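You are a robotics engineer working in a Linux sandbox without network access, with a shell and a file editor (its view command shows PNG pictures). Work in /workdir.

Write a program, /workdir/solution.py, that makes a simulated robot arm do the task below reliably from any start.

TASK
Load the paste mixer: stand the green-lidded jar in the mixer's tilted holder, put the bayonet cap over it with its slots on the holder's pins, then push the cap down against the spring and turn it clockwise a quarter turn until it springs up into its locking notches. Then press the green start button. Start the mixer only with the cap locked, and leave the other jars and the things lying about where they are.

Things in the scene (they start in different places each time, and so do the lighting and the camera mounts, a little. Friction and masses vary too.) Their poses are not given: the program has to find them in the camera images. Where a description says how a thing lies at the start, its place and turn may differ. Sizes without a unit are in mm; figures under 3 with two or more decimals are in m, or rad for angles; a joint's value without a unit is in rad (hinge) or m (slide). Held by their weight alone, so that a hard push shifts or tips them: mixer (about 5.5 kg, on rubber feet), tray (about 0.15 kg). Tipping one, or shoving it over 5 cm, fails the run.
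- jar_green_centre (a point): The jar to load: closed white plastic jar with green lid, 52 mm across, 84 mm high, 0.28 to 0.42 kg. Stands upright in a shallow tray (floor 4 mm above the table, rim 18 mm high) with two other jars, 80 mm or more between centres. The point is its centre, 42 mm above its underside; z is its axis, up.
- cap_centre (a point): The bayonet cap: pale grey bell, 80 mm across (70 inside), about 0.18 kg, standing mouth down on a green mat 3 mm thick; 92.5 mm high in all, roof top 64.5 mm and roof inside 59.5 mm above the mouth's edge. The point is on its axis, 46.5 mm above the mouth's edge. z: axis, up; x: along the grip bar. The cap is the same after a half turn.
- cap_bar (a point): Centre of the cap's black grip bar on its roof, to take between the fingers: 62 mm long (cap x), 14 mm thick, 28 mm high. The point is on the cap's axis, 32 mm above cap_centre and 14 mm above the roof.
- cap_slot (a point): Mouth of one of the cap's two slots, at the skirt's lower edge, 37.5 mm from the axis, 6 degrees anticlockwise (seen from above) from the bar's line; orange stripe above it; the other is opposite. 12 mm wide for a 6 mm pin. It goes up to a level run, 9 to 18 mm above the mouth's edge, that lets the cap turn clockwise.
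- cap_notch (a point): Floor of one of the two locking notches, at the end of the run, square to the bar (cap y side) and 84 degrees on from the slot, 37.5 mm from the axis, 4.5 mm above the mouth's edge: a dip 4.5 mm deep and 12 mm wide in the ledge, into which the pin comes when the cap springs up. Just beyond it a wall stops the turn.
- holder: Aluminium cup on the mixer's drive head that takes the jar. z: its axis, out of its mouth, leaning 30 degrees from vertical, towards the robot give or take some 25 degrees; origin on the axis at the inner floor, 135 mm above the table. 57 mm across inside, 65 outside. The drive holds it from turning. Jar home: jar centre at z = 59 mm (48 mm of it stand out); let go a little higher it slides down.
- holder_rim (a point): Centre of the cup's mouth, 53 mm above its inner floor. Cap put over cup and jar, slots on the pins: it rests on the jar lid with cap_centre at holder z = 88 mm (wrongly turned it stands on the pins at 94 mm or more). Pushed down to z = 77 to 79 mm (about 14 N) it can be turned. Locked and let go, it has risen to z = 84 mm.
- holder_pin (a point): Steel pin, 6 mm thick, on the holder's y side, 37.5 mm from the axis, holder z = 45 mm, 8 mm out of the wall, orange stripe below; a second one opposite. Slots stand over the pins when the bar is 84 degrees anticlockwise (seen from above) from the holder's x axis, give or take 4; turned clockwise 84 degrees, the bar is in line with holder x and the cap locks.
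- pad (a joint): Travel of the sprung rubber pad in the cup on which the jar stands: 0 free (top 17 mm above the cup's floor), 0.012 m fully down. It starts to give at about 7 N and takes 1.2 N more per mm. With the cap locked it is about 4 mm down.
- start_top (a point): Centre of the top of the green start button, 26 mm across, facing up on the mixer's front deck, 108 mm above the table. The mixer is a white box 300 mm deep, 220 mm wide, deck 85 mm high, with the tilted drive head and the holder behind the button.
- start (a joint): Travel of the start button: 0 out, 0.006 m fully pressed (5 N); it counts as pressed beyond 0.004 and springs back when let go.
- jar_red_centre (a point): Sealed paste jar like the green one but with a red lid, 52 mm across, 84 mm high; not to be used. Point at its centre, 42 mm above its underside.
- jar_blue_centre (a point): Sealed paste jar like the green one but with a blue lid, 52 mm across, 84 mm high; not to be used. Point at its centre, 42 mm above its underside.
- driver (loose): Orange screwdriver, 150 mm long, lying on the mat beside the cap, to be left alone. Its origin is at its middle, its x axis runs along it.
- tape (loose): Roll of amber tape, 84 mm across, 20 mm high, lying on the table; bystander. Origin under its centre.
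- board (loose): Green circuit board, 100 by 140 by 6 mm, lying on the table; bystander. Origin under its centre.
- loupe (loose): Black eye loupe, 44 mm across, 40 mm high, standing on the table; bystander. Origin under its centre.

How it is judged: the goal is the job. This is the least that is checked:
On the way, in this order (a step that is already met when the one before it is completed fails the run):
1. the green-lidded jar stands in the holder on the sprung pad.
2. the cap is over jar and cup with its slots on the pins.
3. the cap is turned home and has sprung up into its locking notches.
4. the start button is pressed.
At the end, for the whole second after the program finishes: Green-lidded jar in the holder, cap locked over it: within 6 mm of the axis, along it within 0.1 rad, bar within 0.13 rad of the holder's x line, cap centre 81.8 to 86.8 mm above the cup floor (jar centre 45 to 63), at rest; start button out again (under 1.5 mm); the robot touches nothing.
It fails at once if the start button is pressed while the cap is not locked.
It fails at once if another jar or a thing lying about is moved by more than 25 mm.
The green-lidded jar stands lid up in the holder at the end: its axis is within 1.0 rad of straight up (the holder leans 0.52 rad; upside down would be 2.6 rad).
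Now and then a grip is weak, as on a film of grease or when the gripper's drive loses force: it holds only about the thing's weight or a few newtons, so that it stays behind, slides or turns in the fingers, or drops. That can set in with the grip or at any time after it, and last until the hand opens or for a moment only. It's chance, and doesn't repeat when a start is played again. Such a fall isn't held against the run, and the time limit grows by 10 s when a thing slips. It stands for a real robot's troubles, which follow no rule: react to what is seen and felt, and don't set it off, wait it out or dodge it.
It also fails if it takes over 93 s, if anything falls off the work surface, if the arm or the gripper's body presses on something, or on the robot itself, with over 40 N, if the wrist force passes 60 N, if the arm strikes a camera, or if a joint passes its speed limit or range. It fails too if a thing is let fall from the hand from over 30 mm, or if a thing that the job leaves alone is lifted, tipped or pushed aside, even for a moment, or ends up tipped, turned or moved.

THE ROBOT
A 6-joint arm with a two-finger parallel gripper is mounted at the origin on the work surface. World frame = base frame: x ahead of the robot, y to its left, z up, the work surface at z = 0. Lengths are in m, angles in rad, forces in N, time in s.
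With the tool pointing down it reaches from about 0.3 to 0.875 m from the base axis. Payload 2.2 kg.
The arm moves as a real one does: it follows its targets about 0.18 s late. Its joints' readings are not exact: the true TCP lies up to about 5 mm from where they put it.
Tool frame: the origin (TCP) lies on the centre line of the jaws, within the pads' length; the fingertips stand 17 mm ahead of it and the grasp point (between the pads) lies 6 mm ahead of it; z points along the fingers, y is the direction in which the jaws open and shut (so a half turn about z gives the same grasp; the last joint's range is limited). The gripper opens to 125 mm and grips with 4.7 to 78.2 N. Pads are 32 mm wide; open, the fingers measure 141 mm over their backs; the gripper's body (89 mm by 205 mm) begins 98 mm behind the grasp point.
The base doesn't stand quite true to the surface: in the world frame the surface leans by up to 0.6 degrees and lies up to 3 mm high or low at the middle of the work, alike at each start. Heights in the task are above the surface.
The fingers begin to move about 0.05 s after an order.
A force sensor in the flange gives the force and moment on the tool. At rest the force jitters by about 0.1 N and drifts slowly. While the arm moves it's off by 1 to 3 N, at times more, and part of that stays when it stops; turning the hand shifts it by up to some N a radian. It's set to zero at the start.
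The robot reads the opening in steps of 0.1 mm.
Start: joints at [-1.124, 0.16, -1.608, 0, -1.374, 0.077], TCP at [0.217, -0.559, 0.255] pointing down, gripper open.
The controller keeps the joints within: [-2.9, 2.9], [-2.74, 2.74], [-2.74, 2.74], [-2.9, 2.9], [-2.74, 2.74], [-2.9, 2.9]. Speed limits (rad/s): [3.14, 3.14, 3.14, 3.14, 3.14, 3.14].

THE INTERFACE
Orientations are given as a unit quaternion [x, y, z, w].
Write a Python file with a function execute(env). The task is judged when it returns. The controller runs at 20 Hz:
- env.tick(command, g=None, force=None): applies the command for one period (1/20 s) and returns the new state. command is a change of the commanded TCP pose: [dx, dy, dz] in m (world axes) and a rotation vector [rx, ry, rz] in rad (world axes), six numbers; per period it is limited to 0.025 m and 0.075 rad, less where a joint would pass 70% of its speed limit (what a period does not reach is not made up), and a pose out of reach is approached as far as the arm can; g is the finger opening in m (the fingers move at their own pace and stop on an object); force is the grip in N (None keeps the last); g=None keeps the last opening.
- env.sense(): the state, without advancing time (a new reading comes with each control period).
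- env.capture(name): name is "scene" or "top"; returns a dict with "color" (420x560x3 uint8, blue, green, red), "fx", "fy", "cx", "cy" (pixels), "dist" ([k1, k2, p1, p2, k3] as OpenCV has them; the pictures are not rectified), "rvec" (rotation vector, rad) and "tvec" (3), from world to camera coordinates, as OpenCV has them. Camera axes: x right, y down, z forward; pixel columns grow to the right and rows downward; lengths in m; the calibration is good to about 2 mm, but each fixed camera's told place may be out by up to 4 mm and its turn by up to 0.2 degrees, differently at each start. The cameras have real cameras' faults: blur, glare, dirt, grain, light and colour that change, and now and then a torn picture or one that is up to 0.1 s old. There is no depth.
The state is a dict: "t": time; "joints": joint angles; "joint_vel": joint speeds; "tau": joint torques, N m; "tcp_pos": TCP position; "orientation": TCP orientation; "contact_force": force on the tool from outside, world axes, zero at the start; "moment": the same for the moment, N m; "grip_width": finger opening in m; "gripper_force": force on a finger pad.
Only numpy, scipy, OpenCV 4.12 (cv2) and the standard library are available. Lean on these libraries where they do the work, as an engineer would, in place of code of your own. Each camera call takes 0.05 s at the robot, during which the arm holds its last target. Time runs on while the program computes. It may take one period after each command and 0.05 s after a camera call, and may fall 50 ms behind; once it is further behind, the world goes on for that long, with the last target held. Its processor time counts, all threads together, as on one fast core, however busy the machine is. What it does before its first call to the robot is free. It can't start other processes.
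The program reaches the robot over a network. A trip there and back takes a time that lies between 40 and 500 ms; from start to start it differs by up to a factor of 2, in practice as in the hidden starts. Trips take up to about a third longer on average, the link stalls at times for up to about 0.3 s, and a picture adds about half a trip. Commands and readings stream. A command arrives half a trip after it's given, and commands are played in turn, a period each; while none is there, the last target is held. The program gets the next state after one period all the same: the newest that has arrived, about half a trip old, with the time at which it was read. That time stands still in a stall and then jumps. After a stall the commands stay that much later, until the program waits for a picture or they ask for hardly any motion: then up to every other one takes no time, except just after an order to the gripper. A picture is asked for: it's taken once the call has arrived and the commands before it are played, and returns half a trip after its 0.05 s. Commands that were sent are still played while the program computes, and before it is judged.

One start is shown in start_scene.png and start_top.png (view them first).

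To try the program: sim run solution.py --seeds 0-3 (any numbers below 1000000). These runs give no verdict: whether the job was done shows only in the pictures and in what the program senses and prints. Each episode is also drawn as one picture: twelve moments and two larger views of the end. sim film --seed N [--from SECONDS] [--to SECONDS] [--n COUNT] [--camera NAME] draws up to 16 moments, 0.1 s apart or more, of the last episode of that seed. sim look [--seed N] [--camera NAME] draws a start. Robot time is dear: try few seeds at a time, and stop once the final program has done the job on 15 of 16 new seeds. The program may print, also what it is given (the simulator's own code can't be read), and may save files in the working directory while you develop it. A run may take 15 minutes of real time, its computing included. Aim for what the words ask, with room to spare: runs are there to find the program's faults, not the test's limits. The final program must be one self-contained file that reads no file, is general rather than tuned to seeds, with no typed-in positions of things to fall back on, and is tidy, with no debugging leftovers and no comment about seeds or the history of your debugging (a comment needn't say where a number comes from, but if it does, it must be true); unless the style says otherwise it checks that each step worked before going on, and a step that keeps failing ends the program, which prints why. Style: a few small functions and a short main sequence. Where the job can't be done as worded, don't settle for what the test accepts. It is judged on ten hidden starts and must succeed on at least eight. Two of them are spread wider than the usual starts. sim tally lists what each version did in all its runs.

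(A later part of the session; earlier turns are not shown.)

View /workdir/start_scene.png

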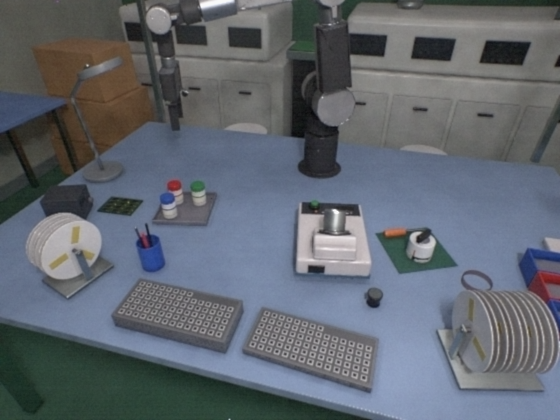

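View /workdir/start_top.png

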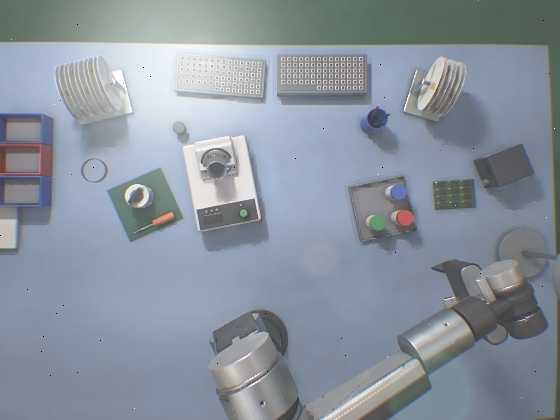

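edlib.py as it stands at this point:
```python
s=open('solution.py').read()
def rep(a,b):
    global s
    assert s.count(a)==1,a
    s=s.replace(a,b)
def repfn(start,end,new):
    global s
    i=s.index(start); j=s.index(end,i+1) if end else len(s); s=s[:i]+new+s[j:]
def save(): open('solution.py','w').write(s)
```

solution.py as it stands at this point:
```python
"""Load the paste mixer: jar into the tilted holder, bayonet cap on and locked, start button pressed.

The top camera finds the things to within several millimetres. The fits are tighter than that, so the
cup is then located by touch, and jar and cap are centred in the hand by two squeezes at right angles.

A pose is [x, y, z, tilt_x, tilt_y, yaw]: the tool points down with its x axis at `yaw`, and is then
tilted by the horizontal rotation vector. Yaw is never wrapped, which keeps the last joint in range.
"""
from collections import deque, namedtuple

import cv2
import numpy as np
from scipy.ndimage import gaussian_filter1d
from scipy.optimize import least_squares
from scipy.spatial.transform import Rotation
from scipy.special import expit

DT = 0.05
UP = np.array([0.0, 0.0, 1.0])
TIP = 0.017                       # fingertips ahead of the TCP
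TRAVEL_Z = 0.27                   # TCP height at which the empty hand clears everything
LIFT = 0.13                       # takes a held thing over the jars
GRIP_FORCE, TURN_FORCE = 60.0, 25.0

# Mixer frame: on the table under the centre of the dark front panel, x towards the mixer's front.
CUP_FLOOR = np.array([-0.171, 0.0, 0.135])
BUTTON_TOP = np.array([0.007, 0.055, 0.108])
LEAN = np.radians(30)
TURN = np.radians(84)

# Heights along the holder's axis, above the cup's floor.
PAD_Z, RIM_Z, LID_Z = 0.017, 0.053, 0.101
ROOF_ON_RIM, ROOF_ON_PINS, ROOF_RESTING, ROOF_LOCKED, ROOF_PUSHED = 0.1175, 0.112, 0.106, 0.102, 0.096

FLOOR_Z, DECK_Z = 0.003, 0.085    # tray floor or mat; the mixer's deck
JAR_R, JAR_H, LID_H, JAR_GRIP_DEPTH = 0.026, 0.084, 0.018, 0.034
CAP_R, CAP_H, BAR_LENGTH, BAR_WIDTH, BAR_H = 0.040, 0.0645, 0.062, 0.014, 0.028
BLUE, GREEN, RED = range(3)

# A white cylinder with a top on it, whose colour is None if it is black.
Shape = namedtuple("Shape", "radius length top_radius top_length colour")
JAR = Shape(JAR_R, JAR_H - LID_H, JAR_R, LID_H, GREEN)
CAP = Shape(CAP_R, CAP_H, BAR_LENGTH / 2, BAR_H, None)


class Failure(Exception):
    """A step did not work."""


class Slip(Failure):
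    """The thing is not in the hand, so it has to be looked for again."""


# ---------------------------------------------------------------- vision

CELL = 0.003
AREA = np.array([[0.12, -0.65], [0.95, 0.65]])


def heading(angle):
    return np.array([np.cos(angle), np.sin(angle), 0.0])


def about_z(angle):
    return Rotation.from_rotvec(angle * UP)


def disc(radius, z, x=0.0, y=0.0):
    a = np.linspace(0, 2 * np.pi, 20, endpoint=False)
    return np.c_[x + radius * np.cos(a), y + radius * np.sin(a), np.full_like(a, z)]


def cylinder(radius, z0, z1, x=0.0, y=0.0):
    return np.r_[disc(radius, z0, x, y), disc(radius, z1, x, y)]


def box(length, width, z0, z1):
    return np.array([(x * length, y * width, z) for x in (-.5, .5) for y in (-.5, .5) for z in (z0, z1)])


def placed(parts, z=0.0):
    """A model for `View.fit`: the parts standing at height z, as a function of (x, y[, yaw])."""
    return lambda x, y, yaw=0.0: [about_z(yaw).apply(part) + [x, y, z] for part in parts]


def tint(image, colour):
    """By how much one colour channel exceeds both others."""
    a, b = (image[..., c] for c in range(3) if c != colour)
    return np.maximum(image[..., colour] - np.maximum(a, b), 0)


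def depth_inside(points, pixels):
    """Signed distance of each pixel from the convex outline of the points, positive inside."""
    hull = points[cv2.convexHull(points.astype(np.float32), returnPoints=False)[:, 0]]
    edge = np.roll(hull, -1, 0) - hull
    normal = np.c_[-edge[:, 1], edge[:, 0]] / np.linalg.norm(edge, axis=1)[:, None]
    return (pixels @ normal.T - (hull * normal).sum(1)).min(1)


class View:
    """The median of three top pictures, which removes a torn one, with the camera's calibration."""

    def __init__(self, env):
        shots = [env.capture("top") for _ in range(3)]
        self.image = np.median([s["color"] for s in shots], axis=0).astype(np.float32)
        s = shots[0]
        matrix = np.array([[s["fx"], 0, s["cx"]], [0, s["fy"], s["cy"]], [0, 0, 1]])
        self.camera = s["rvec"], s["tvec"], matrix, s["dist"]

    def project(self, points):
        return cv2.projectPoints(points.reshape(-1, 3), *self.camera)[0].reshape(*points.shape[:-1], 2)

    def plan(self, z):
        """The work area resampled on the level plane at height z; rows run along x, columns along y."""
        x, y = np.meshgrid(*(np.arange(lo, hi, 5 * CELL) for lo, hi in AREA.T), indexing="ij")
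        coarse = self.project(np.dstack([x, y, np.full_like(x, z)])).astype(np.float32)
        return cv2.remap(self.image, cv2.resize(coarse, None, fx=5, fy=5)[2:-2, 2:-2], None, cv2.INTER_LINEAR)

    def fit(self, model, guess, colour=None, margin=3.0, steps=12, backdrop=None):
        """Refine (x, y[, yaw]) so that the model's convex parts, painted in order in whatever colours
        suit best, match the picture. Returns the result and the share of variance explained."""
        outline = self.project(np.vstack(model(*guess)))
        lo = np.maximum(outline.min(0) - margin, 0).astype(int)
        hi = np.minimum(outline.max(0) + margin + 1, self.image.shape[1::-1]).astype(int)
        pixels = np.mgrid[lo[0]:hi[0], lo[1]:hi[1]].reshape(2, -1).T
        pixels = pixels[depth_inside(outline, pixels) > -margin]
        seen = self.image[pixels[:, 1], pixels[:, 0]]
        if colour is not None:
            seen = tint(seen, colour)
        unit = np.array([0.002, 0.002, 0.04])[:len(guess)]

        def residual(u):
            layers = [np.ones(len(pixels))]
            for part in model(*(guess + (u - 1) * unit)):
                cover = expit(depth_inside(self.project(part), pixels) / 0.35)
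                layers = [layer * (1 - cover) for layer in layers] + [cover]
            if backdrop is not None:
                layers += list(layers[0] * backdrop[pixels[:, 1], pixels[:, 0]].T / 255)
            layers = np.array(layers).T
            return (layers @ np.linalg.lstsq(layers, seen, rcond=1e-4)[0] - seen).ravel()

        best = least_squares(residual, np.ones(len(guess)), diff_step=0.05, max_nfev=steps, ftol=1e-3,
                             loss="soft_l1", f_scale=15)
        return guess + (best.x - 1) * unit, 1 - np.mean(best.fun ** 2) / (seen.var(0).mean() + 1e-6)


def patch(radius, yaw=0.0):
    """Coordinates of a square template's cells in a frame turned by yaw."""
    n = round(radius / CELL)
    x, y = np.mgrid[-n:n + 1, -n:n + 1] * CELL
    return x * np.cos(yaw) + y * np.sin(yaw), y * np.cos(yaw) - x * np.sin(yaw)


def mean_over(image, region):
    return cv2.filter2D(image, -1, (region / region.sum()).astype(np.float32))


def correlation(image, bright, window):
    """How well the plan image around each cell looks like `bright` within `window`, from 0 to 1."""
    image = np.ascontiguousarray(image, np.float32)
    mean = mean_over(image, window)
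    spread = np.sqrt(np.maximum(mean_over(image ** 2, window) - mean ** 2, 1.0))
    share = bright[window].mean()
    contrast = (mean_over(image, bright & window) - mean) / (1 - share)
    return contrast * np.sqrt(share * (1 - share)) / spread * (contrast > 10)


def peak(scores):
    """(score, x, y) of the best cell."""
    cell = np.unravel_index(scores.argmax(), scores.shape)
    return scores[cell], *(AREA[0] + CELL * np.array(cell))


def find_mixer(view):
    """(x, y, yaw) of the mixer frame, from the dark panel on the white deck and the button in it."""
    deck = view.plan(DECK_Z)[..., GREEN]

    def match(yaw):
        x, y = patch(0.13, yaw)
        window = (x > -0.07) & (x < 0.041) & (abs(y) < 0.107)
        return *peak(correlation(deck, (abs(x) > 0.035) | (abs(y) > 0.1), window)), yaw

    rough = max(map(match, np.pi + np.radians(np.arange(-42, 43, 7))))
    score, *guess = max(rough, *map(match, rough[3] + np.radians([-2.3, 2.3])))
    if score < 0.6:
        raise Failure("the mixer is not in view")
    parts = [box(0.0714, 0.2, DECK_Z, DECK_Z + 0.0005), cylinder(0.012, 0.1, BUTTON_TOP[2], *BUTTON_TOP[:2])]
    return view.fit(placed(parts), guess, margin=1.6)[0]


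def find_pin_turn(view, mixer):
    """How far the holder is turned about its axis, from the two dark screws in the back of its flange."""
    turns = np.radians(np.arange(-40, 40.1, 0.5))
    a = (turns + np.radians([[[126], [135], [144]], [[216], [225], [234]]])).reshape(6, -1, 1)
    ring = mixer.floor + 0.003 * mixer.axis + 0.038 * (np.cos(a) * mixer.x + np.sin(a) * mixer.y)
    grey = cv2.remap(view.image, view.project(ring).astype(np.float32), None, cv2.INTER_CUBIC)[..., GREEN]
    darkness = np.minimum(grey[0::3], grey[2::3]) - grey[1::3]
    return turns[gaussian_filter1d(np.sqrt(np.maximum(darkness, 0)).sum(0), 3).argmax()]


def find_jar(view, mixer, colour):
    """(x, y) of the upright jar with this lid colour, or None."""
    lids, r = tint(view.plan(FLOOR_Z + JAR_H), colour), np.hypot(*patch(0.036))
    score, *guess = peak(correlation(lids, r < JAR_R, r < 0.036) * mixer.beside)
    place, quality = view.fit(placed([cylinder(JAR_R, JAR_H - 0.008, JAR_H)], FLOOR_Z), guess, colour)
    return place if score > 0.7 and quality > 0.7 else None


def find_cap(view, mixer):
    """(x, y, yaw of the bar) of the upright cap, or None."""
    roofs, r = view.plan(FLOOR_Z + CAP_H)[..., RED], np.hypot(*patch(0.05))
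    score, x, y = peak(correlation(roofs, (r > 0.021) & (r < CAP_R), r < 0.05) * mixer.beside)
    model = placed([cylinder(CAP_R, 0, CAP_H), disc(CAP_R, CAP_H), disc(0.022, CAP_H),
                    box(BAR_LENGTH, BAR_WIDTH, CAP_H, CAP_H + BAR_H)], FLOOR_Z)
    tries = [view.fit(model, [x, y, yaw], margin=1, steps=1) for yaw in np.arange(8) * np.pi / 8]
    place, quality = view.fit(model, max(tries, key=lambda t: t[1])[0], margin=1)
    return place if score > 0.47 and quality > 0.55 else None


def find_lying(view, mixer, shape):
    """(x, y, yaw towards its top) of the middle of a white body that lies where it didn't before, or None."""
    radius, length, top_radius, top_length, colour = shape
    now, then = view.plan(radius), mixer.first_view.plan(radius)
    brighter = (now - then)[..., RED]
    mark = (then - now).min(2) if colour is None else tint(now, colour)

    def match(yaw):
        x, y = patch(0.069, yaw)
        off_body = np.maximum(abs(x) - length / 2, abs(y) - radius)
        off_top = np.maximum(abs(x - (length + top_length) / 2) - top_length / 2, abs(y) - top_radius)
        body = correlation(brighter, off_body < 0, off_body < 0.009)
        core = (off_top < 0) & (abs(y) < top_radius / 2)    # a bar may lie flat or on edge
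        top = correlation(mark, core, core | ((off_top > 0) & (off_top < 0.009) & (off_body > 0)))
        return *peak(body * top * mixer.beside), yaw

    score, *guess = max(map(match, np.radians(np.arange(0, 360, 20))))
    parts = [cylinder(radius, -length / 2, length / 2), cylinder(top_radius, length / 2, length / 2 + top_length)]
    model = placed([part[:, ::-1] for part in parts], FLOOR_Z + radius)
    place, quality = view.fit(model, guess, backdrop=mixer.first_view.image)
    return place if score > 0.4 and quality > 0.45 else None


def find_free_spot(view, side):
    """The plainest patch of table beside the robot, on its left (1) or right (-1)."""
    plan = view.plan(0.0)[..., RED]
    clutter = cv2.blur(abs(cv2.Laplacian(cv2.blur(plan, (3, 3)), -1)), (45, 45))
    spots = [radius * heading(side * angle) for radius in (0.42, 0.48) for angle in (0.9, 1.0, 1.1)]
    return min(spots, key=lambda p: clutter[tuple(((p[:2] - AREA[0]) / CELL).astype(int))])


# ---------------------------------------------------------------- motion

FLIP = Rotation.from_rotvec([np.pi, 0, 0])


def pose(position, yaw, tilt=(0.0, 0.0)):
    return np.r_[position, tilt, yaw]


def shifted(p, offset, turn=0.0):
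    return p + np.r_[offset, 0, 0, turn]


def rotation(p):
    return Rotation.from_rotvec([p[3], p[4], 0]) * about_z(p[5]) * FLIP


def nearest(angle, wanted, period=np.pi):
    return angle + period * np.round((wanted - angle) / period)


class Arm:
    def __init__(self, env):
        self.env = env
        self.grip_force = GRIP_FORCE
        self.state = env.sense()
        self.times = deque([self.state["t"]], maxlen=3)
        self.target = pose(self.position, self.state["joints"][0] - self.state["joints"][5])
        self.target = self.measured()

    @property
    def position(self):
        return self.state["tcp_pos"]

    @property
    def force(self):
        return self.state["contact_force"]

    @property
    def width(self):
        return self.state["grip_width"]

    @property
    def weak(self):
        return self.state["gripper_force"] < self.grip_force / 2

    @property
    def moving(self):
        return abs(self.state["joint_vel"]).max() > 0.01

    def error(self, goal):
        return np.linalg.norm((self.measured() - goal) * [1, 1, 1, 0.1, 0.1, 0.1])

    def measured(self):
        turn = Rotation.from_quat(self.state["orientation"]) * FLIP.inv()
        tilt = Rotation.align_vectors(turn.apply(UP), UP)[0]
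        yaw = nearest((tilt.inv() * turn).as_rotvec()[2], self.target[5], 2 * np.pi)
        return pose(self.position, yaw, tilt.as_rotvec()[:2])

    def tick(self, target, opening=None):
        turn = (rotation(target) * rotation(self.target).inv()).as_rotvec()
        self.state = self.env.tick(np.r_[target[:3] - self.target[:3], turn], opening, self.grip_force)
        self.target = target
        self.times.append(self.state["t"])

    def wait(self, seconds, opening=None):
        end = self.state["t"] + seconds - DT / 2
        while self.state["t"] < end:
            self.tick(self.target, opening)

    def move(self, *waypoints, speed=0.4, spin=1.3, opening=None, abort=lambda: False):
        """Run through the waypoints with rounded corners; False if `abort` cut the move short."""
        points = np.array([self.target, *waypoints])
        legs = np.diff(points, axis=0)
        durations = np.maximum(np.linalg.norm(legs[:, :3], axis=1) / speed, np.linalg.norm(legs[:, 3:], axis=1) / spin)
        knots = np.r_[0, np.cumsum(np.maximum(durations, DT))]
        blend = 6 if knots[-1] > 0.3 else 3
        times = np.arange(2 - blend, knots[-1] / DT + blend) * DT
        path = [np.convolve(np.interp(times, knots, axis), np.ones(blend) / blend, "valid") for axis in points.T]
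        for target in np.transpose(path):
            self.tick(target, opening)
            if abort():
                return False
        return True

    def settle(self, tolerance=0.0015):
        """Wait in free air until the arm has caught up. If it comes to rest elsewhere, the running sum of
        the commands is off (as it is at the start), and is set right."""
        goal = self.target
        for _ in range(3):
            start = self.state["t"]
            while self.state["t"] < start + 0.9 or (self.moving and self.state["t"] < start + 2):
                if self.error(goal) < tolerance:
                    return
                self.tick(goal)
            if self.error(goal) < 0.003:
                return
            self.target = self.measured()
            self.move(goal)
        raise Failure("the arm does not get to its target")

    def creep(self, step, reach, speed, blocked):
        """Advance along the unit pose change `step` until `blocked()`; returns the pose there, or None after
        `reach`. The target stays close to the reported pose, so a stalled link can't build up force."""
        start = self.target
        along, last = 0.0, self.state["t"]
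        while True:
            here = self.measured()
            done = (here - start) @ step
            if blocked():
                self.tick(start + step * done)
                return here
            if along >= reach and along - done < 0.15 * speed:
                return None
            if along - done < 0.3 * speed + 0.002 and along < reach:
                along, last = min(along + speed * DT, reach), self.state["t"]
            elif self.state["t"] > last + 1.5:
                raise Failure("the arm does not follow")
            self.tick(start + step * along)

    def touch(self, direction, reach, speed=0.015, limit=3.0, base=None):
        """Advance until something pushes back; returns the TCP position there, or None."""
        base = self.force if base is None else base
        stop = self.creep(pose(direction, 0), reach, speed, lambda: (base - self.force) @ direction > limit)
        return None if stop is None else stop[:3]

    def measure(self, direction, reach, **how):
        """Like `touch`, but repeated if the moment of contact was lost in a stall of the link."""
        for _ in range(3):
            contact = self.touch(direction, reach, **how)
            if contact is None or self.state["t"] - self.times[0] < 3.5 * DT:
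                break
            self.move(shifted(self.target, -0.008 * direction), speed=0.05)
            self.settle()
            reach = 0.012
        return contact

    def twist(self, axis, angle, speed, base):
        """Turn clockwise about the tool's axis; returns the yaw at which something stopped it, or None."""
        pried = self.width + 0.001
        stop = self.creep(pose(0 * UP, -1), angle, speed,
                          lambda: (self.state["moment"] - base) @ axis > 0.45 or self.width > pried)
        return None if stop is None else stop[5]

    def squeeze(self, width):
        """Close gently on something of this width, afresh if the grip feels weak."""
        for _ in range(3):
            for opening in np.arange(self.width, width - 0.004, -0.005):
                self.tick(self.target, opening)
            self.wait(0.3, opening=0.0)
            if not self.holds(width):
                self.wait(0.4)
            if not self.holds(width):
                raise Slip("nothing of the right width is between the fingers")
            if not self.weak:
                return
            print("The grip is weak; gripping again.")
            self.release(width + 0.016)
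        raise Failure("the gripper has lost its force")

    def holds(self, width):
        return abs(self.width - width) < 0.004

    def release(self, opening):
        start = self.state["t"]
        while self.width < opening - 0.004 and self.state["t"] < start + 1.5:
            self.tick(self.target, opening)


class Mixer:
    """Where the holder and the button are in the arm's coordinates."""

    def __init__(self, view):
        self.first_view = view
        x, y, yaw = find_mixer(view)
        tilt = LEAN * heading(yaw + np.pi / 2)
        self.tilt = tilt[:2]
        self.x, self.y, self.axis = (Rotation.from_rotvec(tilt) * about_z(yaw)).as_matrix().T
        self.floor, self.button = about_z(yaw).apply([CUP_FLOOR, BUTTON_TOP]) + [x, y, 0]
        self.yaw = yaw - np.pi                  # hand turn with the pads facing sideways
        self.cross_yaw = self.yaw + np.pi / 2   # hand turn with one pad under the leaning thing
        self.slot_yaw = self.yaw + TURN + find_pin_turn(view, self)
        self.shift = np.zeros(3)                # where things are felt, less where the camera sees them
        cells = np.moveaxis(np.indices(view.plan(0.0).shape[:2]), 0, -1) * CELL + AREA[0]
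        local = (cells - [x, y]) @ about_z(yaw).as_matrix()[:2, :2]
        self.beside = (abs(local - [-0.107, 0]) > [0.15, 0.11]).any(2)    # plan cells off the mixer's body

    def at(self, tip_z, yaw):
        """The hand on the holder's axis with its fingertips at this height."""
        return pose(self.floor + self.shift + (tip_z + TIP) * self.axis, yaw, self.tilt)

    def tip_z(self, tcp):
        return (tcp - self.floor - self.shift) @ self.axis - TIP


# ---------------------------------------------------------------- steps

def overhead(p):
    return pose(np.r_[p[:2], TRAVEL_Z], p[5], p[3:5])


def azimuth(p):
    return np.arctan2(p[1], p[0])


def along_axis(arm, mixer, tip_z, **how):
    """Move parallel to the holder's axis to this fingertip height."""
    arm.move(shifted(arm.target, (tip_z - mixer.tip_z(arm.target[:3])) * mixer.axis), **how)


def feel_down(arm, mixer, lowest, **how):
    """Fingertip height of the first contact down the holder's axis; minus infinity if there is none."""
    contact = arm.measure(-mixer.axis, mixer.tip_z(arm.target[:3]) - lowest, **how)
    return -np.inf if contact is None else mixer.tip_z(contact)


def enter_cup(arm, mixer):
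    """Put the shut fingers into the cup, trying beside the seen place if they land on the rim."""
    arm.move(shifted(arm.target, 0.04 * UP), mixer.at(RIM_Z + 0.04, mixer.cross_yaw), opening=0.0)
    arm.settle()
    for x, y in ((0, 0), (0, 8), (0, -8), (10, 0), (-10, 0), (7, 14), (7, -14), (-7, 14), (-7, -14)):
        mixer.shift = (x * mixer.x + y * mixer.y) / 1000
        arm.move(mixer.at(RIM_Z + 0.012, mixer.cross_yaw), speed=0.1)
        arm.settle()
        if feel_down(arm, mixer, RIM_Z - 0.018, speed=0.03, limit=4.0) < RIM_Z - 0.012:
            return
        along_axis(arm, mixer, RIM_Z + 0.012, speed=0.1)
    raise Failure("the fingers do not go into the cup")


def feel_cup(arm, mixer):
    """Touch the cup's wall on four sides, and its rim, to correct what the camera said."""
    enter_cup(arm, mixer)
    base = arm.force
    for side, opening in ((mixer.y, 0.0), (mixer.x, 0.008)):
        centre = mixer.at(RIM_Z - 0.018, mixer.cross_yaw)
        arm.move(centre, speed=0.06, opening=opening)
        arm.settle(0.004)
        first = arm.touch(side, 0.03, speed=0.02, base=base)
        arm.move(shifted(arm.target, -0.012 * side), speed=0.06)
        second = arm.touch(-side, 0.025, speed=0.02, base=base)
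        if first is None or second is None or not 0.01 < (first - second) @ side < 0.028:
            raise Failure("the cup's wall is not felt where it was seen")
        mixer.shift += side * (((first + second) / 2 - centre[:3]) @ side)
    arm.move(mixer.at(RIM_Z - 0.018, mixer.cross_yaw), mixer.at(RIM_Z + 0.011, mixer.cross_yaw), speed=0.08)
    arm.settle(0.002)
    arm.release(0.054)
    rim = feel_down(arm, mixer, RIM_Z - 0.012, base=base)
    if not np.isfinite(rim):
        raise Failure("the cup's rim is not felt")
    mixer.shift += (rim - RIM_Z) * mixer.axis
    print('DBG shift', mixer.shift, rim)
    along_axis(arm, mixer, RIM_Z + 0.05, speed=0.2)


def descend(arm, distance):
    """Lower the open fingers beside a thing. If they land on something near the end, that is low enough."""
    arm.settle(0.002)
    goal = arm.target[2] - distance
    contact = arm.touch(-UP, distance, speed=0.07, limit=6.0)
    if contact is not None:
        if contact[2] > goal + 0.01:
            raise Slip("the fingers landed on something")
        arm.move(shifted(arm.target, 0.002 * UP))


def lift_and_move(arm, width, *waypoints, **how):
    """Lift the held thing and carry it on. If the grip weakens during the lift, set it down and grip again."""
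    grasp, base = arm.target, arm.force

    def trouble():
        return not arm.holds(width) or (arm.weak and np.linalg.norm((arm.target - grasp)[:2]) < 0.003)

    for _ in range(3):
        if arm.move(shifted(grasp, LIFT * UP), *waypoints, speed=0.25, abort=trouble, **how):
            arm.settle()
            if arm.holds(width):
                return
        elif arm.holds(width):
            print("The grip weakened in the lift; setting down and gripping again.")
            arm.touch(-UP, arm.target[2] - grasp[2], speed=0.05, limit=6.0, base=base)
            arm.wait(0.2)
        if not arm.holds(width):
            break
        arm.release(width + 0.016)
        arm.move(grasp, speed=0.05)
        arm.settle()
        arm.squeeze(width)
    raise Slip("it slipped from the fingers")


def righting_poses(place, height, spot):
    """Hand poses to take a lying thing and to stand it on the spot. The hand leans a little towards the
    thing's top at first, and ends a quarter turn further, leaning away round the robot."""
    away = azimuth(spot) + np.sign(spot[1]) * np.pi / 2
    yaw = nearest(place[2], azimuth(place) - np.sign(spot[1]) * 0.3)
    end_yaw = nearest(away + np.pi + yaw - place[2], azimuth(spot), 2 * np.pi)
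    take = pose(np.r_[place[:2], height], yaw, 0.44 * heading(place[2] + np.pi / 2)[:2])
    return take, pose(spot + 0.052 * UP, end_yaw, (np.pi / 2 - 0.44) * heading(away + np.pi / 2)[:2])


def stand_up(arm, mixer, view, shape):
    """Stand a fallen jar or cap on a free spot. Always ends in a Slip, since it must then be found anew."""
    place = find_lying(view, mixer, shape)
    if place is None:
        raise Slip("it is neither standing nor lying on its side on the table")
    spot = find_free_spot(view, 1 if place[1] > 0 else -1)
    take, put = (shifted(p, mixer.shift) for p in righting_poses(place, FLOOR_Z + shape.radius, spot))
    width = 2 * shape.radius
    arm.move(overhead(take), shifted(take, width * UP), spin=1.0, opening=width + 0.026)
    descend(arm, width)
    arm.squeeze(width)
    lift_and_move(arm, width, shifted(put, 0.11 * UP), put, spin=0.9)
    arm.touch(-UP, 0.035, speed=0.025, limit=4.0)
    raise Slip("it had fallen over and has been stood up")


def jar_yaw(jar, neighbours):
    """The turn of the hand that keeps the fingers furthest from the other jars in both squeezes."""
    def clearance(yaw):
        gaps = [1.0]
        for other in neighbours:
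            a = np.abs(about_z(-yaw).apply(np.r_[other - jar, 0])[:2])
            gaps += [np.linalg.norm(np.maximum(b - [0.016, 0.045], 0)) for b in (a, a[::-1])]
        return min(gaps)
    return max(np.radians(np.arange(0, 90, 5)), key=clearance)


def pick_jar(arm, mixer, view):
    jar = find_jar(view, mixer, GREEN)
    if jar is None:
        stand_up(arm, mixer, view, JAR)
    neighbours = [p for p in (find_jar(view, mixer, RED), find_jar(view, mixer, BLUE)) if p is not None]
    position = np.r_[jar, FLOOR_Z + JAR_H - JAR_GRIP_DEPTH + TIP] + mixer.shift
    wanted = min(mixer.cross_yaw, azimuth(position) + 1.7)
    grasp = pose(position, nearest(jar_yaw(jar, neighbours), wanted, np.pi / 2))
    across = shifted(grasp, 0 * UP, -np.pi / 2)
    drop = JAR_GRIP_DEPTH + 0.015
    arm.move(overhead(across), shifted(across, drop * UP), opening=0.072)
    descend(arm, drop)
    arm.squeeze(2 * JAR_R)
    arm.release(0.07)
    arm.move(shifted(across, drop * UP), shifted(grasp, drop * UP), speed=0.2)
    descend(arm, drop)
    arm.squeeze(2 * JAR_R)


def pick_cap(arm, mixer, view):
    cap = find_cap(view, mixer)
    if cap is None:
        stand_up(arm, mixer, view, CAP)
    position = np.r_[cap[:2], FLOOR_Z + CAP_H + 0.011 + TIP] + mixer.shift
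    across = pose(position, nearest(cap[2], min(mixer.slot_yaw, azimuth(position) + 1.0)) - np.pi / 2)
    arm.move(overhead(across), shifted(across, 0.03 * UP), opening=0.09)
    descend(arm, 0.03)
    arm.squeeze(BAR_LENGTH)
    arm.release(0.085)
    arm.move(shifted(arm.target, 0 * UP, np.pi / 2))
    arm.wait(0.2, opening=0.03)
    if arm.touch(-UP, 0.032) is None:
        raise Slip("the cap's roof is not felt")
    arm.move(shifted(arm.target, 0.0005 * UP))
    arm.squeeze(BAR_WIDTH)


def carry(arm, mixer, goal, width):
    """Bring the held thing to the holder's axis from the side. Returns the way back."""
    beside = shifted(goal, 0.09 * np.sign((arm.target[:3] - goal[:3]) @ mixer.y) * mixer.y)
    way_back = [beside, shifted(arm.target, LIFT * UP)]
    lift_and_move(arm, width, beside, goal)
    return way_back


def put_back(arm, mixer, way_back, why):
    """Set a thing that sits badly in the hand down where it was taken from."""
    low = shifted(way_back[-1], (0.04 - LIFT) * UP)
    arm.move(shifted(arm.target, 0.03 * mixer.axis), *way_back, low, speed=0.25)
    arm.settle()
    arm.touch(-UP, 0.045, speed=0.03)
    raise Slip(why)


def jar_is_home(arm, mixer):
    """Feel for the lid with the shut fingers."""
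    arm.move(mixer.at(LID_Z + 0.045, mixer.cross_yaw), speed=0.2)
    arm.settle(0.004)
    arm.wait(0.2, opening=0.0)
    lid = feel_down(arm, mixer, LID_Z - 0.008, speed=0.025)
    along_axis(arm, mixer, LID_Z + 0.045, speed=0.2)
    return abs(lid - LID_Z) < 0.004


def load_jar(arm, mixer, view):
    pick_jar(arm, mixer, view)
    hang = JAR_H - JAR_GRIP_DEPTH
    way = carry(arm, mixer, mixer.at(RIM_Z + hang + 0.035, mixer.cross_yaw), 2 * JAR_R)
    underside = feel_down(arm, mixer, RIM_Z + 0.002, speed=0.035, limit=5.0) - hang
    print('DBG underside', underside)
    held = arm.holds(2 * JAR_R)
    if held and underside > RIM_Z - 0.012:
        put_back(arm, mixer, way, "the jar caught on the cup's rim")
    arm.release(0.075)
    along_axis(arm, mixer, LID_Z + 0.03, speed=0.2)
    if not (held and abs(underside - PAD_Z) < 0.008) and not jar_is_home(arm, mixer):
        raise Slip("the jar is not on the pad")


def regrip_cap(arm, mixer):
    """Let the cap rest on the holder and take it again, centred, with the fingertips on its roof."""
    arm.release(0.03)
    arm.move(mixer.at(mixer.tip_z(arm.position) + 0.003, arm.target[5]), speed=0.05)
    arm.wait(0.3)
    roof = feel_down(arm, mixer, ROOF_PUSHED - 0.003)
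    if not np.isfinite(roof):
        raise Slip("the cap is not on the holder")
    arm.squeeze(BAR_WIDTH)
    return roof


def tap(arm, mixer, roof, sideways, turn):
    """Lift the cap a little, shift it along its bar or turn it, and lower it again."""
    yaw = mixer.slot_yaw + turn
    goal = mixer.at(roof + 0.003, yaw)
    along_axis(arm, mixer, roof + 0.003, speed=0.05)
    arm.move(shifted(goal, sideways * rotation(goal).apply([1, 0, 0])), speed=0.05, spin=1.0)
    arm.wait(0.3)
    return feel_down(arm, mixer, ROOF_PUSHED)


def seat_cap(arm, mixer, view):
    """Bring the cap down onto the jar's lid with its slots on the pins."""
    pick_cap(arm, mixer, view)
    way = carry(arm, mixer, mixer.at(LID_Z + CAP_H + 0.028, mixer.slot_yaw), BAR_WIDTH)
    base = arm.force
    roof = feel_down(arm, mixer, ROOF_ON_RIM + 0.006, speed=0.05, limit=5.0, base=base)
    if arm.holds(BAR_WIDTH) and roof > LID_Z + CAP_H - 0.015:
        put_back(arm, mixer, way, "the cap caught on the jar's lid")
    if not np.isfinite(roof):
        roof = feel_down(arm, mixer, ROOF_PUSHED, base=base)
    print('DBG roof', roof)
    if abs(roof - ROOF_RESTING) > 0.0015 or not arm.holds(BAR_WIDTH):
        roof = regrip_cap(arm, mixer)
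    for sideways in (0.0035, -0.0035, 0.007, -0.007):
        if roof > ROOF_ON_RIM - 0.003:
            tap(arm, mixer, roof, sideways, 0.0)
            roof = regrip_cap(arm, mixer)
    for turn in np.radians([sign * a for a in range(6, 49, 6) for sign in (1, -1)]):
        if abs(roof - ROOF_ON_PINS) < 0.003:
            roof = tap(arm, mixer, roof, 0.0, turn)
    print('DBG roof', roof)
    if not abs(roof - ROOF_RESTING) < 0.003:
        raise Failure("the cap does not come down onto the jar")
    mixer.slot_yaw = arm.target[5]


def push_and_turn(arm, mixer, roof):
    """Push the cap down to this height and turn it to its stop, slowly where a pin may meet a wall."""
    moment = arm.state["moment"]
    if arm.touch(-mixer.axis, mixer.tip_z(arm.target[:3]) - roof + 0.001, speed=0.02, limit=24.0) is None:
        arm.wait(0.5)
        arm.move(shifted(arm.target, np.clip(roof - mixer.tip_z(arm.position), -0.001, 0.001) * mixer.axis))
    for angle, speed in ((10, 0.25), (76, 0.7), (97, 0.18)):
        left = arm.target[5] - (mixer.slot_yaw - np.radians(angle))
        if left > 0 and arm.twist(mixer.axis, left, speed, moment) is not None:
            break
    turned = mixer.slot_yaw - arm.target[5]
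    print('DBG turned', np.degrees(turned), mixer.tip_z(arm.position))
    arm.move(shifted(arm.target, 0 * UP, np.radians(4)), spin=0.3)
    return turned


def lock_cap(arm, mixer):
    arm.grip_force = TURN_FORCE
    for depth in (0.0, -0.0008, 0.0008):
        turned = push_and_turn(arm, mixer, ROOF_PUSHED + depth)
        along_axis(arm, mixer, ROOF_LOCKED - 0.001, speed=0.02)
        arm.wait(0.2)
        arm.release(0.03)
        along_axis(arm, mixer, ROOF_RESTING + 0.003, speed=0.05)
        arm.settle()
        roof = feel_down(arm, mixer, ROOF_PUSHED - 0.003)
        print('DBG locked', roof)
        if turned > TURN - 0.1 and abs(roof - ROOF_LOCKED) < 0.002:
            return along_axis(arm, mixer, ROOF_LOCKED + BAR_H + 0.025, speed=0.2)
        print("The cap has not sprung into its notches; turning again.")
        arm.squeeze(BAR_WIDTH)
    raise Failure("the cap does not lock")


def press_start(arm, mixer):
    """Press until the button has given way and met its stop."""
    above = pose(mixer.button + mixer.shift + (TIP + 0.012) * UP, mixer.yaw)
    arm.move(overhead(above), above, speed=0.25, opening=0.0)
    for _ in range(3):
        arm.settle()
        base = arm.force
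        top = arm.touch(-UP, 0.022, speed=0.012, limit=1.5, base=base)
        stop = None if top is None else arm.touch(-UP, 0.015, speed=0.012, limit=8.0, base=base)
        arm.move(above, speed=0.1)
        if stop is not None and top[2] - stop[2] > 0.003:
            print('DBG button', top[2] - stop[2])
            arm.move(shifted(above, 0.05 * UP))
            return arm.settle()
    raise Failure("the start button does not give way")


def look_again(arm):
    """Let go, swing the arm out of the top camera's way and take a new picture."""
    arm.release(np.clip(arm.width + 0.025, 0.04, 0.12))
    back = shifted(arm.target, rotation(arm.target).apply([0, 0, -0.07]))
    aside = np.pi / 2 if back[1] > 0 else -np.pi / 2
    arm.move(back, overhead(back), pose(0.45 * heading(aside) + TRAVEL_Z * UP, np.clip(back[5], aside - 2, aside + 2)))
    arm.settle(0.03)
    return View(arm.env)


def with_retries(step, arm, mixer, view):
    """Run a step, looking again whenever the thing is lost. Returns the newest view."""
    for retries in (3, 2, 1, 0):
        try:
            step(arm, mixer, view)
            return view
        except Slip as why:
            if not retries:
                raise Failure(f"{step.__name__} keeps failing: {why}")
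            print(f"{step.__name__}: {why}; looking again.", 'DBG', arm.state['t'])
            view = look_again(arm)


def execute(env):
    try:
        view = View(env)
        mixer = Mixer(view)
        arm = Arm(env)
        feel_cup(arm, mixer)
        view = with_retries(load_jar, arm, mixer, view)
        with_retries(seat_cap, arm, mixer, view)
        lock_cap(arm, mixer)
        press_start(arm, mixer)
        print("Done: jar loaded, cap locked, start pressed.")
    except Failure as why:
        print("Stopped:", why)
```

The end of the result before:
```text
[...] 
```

```bash
cd /workdir; cat > ed.py <<'E'
from edlib import *
repfn('    def wait(','    def move(','''    def wait(self, seconds, until=lambda: False, opening=None):
        """Hold the target until the condition is met, at most for this long."""
        end = self.state["t"] + seconds - DT / 2
        while self.state["t"] < end and not until():
            self.tick(self.target, opening)

    def come_to_rest(self):
        self.wait(0.3)
        self.wait(0.7, until=lambda: abs(self.state["joint_vel"]).max() < 0.015)

''')
repfn('    @property\n    def moving','    def error','')
repfn('            start = self.state["t"]\n            while self.state["t"] < start + 0.9','            self.target = self.measured()\n            self.move(goal)','''            self.wait(0.7, until=lambda: self.error(goal) < tolerance)
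            if self.error(goal) < tolerance:
                return
            self.come_to_rest()
            if self.error(goal) < max(tolerance, 0.003):
                return
''')
rep('''            if along >= reach and along - done < 0.15 * speed:
                return None
''','''            waited = self.state["t"] - last
            if along >= reach and (along - done < 0.15 * speed or waited > 1.0):
                return None
''')
rep('elif self.state["t"] > last + 1.5:','elif waited > 1.5:')
rep('''            self.wait(0.3, opening=0.0)
            if not self.holds(width):
                self.wait(0.4)
''','''            self.tick(self.target, 0.0)
            self.wait(1.0, until=lambda: self.holds(width) and not self.weak)
            self.wait(0.1)
''')
repfn('    def release(','class Mixer','''    def release(self, opening):
        self.tick(self.target, opening)
        self.wait(1.5, until=lambda: abs(self.width - opening) < 0.004)


''')
rep("    arm.wait(0.2, opening=0.03)\n","    arm.tick(arm.target, 0.03)\n    arm.settle(0.015)\n")
rep("    arm.wait(0.2, opening=0.0)\n","    arm.release(0.0)\n")
rep("def wait(self, seconds, until=lambda: False, opening=None):","def wait(self, seconds, until=lambda: False):")
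rep("            self.tick(self.target, opening)\n\n    def come","            self.tick(self.target)\n\n    def come")
rep("def release(self, opening):","def open_to(self, opening):")
s2=s
import edlib
edlib.s=edlib.s.replace('.release(','.open_to(')
rep("            arm.wait(0.2)\n        if not arm.holds","            arm.come_to_rest()\n        if not arm.holds")
rep("    arm.wait(0.3)\n    roof = feel","    arm.come_to_rest()\n    roof = feel")
rep("    arm.wait(0.3)\n    return feel","    arm.come_to_rest()\n    return feel")
rep("        arm.wait(0.5)\n","        arm.come_to_rest()\n")
rep("        arm.wait(0.2)\n        arm.open_to(0.03)","        arm.come_to_rest()\n        arm.open_to(0.03)")
rep('''        if roof > ROOF_ON_RIM - 0.003:
            tap(arm, mixer, roof, sideways, 0.0)
            roof = regrip_cap(arm, mixer)
''','''        if roof > ROOF_ON_RIM - 0.003 and tap(arm, mixer, roof, sideways, 0.0) < ROOF_ON_RIM - 0.003:
            roof = regrip_cap(arm, mixer)
''')
rep("arm.touch(-UP, 0.015, speed=0.012, limit=8.0","arm.touch(-UP, 0.022, speed=0.012, limit=8.0")
save()
E
python3 ed.py
cat > hA.txt <<'E'
# wrong pin angle; jar low in the hand
_fp=find_pin_turn
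def find_pin_turn(*a): return _fp(*a)+np.radians(13)
_pj=pick_jar
def pick_jar(arm,mixer,view):
    _pj(arm,mixer,view); arm.open_to(.07); arm.move(shifted(arm.target,.016*UP)); arm.settle(); arm.squeeze(.052)
E
cat > hB.txt <<'E'
# cap low in the hand; feeble grip in the turn
_pc=pick_cap
def pick_cap(arm,mixer,view):
    _pc(arm,mixer,view); arm.open_to(.03); arm.move(shifted(arm.target,.012*UP)); arm.settle(); arm.squeeze(.014)
TURN_FORCE=4.7
E
cat > hC.txt <<'E'
# cap off-centre along its bar; first push too shallow
_pc=pick_cap
def pick_cap(arm,mixer,view):
    _pc(arm,mixer,view); arm.open_to(.03); arm.move(shifted(arm.target,rotation(arm.target).apply([.005,0,0]))); arm.come_to_rest(); arm.squeeze(.014)
_pt=push_and_turn; _n=[0]
def push_and_turn(arm,mixer,roof):
    _n[0]+=1; return _pt(arm,mixer,roof+(.004 if _n[0]==1 else 0))
E
i=33; for h in A B C; do cat solution.py wrap.txt h$h.txt > dev$h.py; sim run dev$h.py --seeds $i | grep -v drawn; i=$((i+1)); done
```

```text
seed 33: ran (70.36 s, 1.34 s of it while the program computed)
  peaks (forces smoothed over 0.04 s; joint_speed as a share of its limit): {'wrist_N': 24.66, 'joint_speed': 0.48}
  printed:
    DBG shift [-0.00082134 -0.00381817 -0.00064324] 0.05265942041874917
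    DBG underside 0.029744233323556912
    DBG roof 0.1230818960479111
    DBG roof 0.10611342214660838
    DBG turned 89.99004155180197 0.09557849371688273
    DBG locked 0.10238058666508779
    DBG button 0.005344926923207011
    Done: jar loaded, cap locked, start pressed.
    logs/220561_10514.pkl
1 run
seed 34: ran (60.4 s, 1.23 s of it while the program computed)
  peaks (forces smoothed over 0.04 s; joint_speed as a share of its limit): {'wrist_N': 33.29, 'joint_speed': 0.41}
  printed:
    DBG shift [-0.00035317 -0.00094323 -0.00014059] 0.05308265380776468
    DBG underside 0.018585898401548354
    DBG roof 0.11872332449406538
    DBG roof 0.10618520411766735
    DBG turned 88.99666628445648 0.09622069838471121
    DBG locked 0.10226965802105996
    DBG button 0.005864758507403006
    Done: jar loaded, cap locked, start pressed.
    logs/220700_11369.pkl
1 run
seed 35: ran (64.5 s, 0.74 s of it while the program computed)
  peaks (forces smoothed over 0.04 s; joint_speed as a share of its limit): {'wrist_N': 46.87, 'joint_speed': 0.49}
  printed:
    DBG shift [-0.00094898 -0.0069592  -0.00031142] 0.053814781067180975
    DBG underside 0.019434692319872007
    DBG roof 0.10648236863405305
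    DBG roof 0.10648236863405305
    DBG turned 7.890238422836646 0.09918635584888595
    DBG locked 0.10756088443532058
    The cap has not sprung into its notches; turning again.
    DBG turned 88.97501182539385 0.09536932255690385
    DBG locked 0.10227934726070474
    DBG button 0.004444924866123745
    Done: jar loaded, cap locked, start pressed.
    logs/220905_12225.pkl
1 run
```

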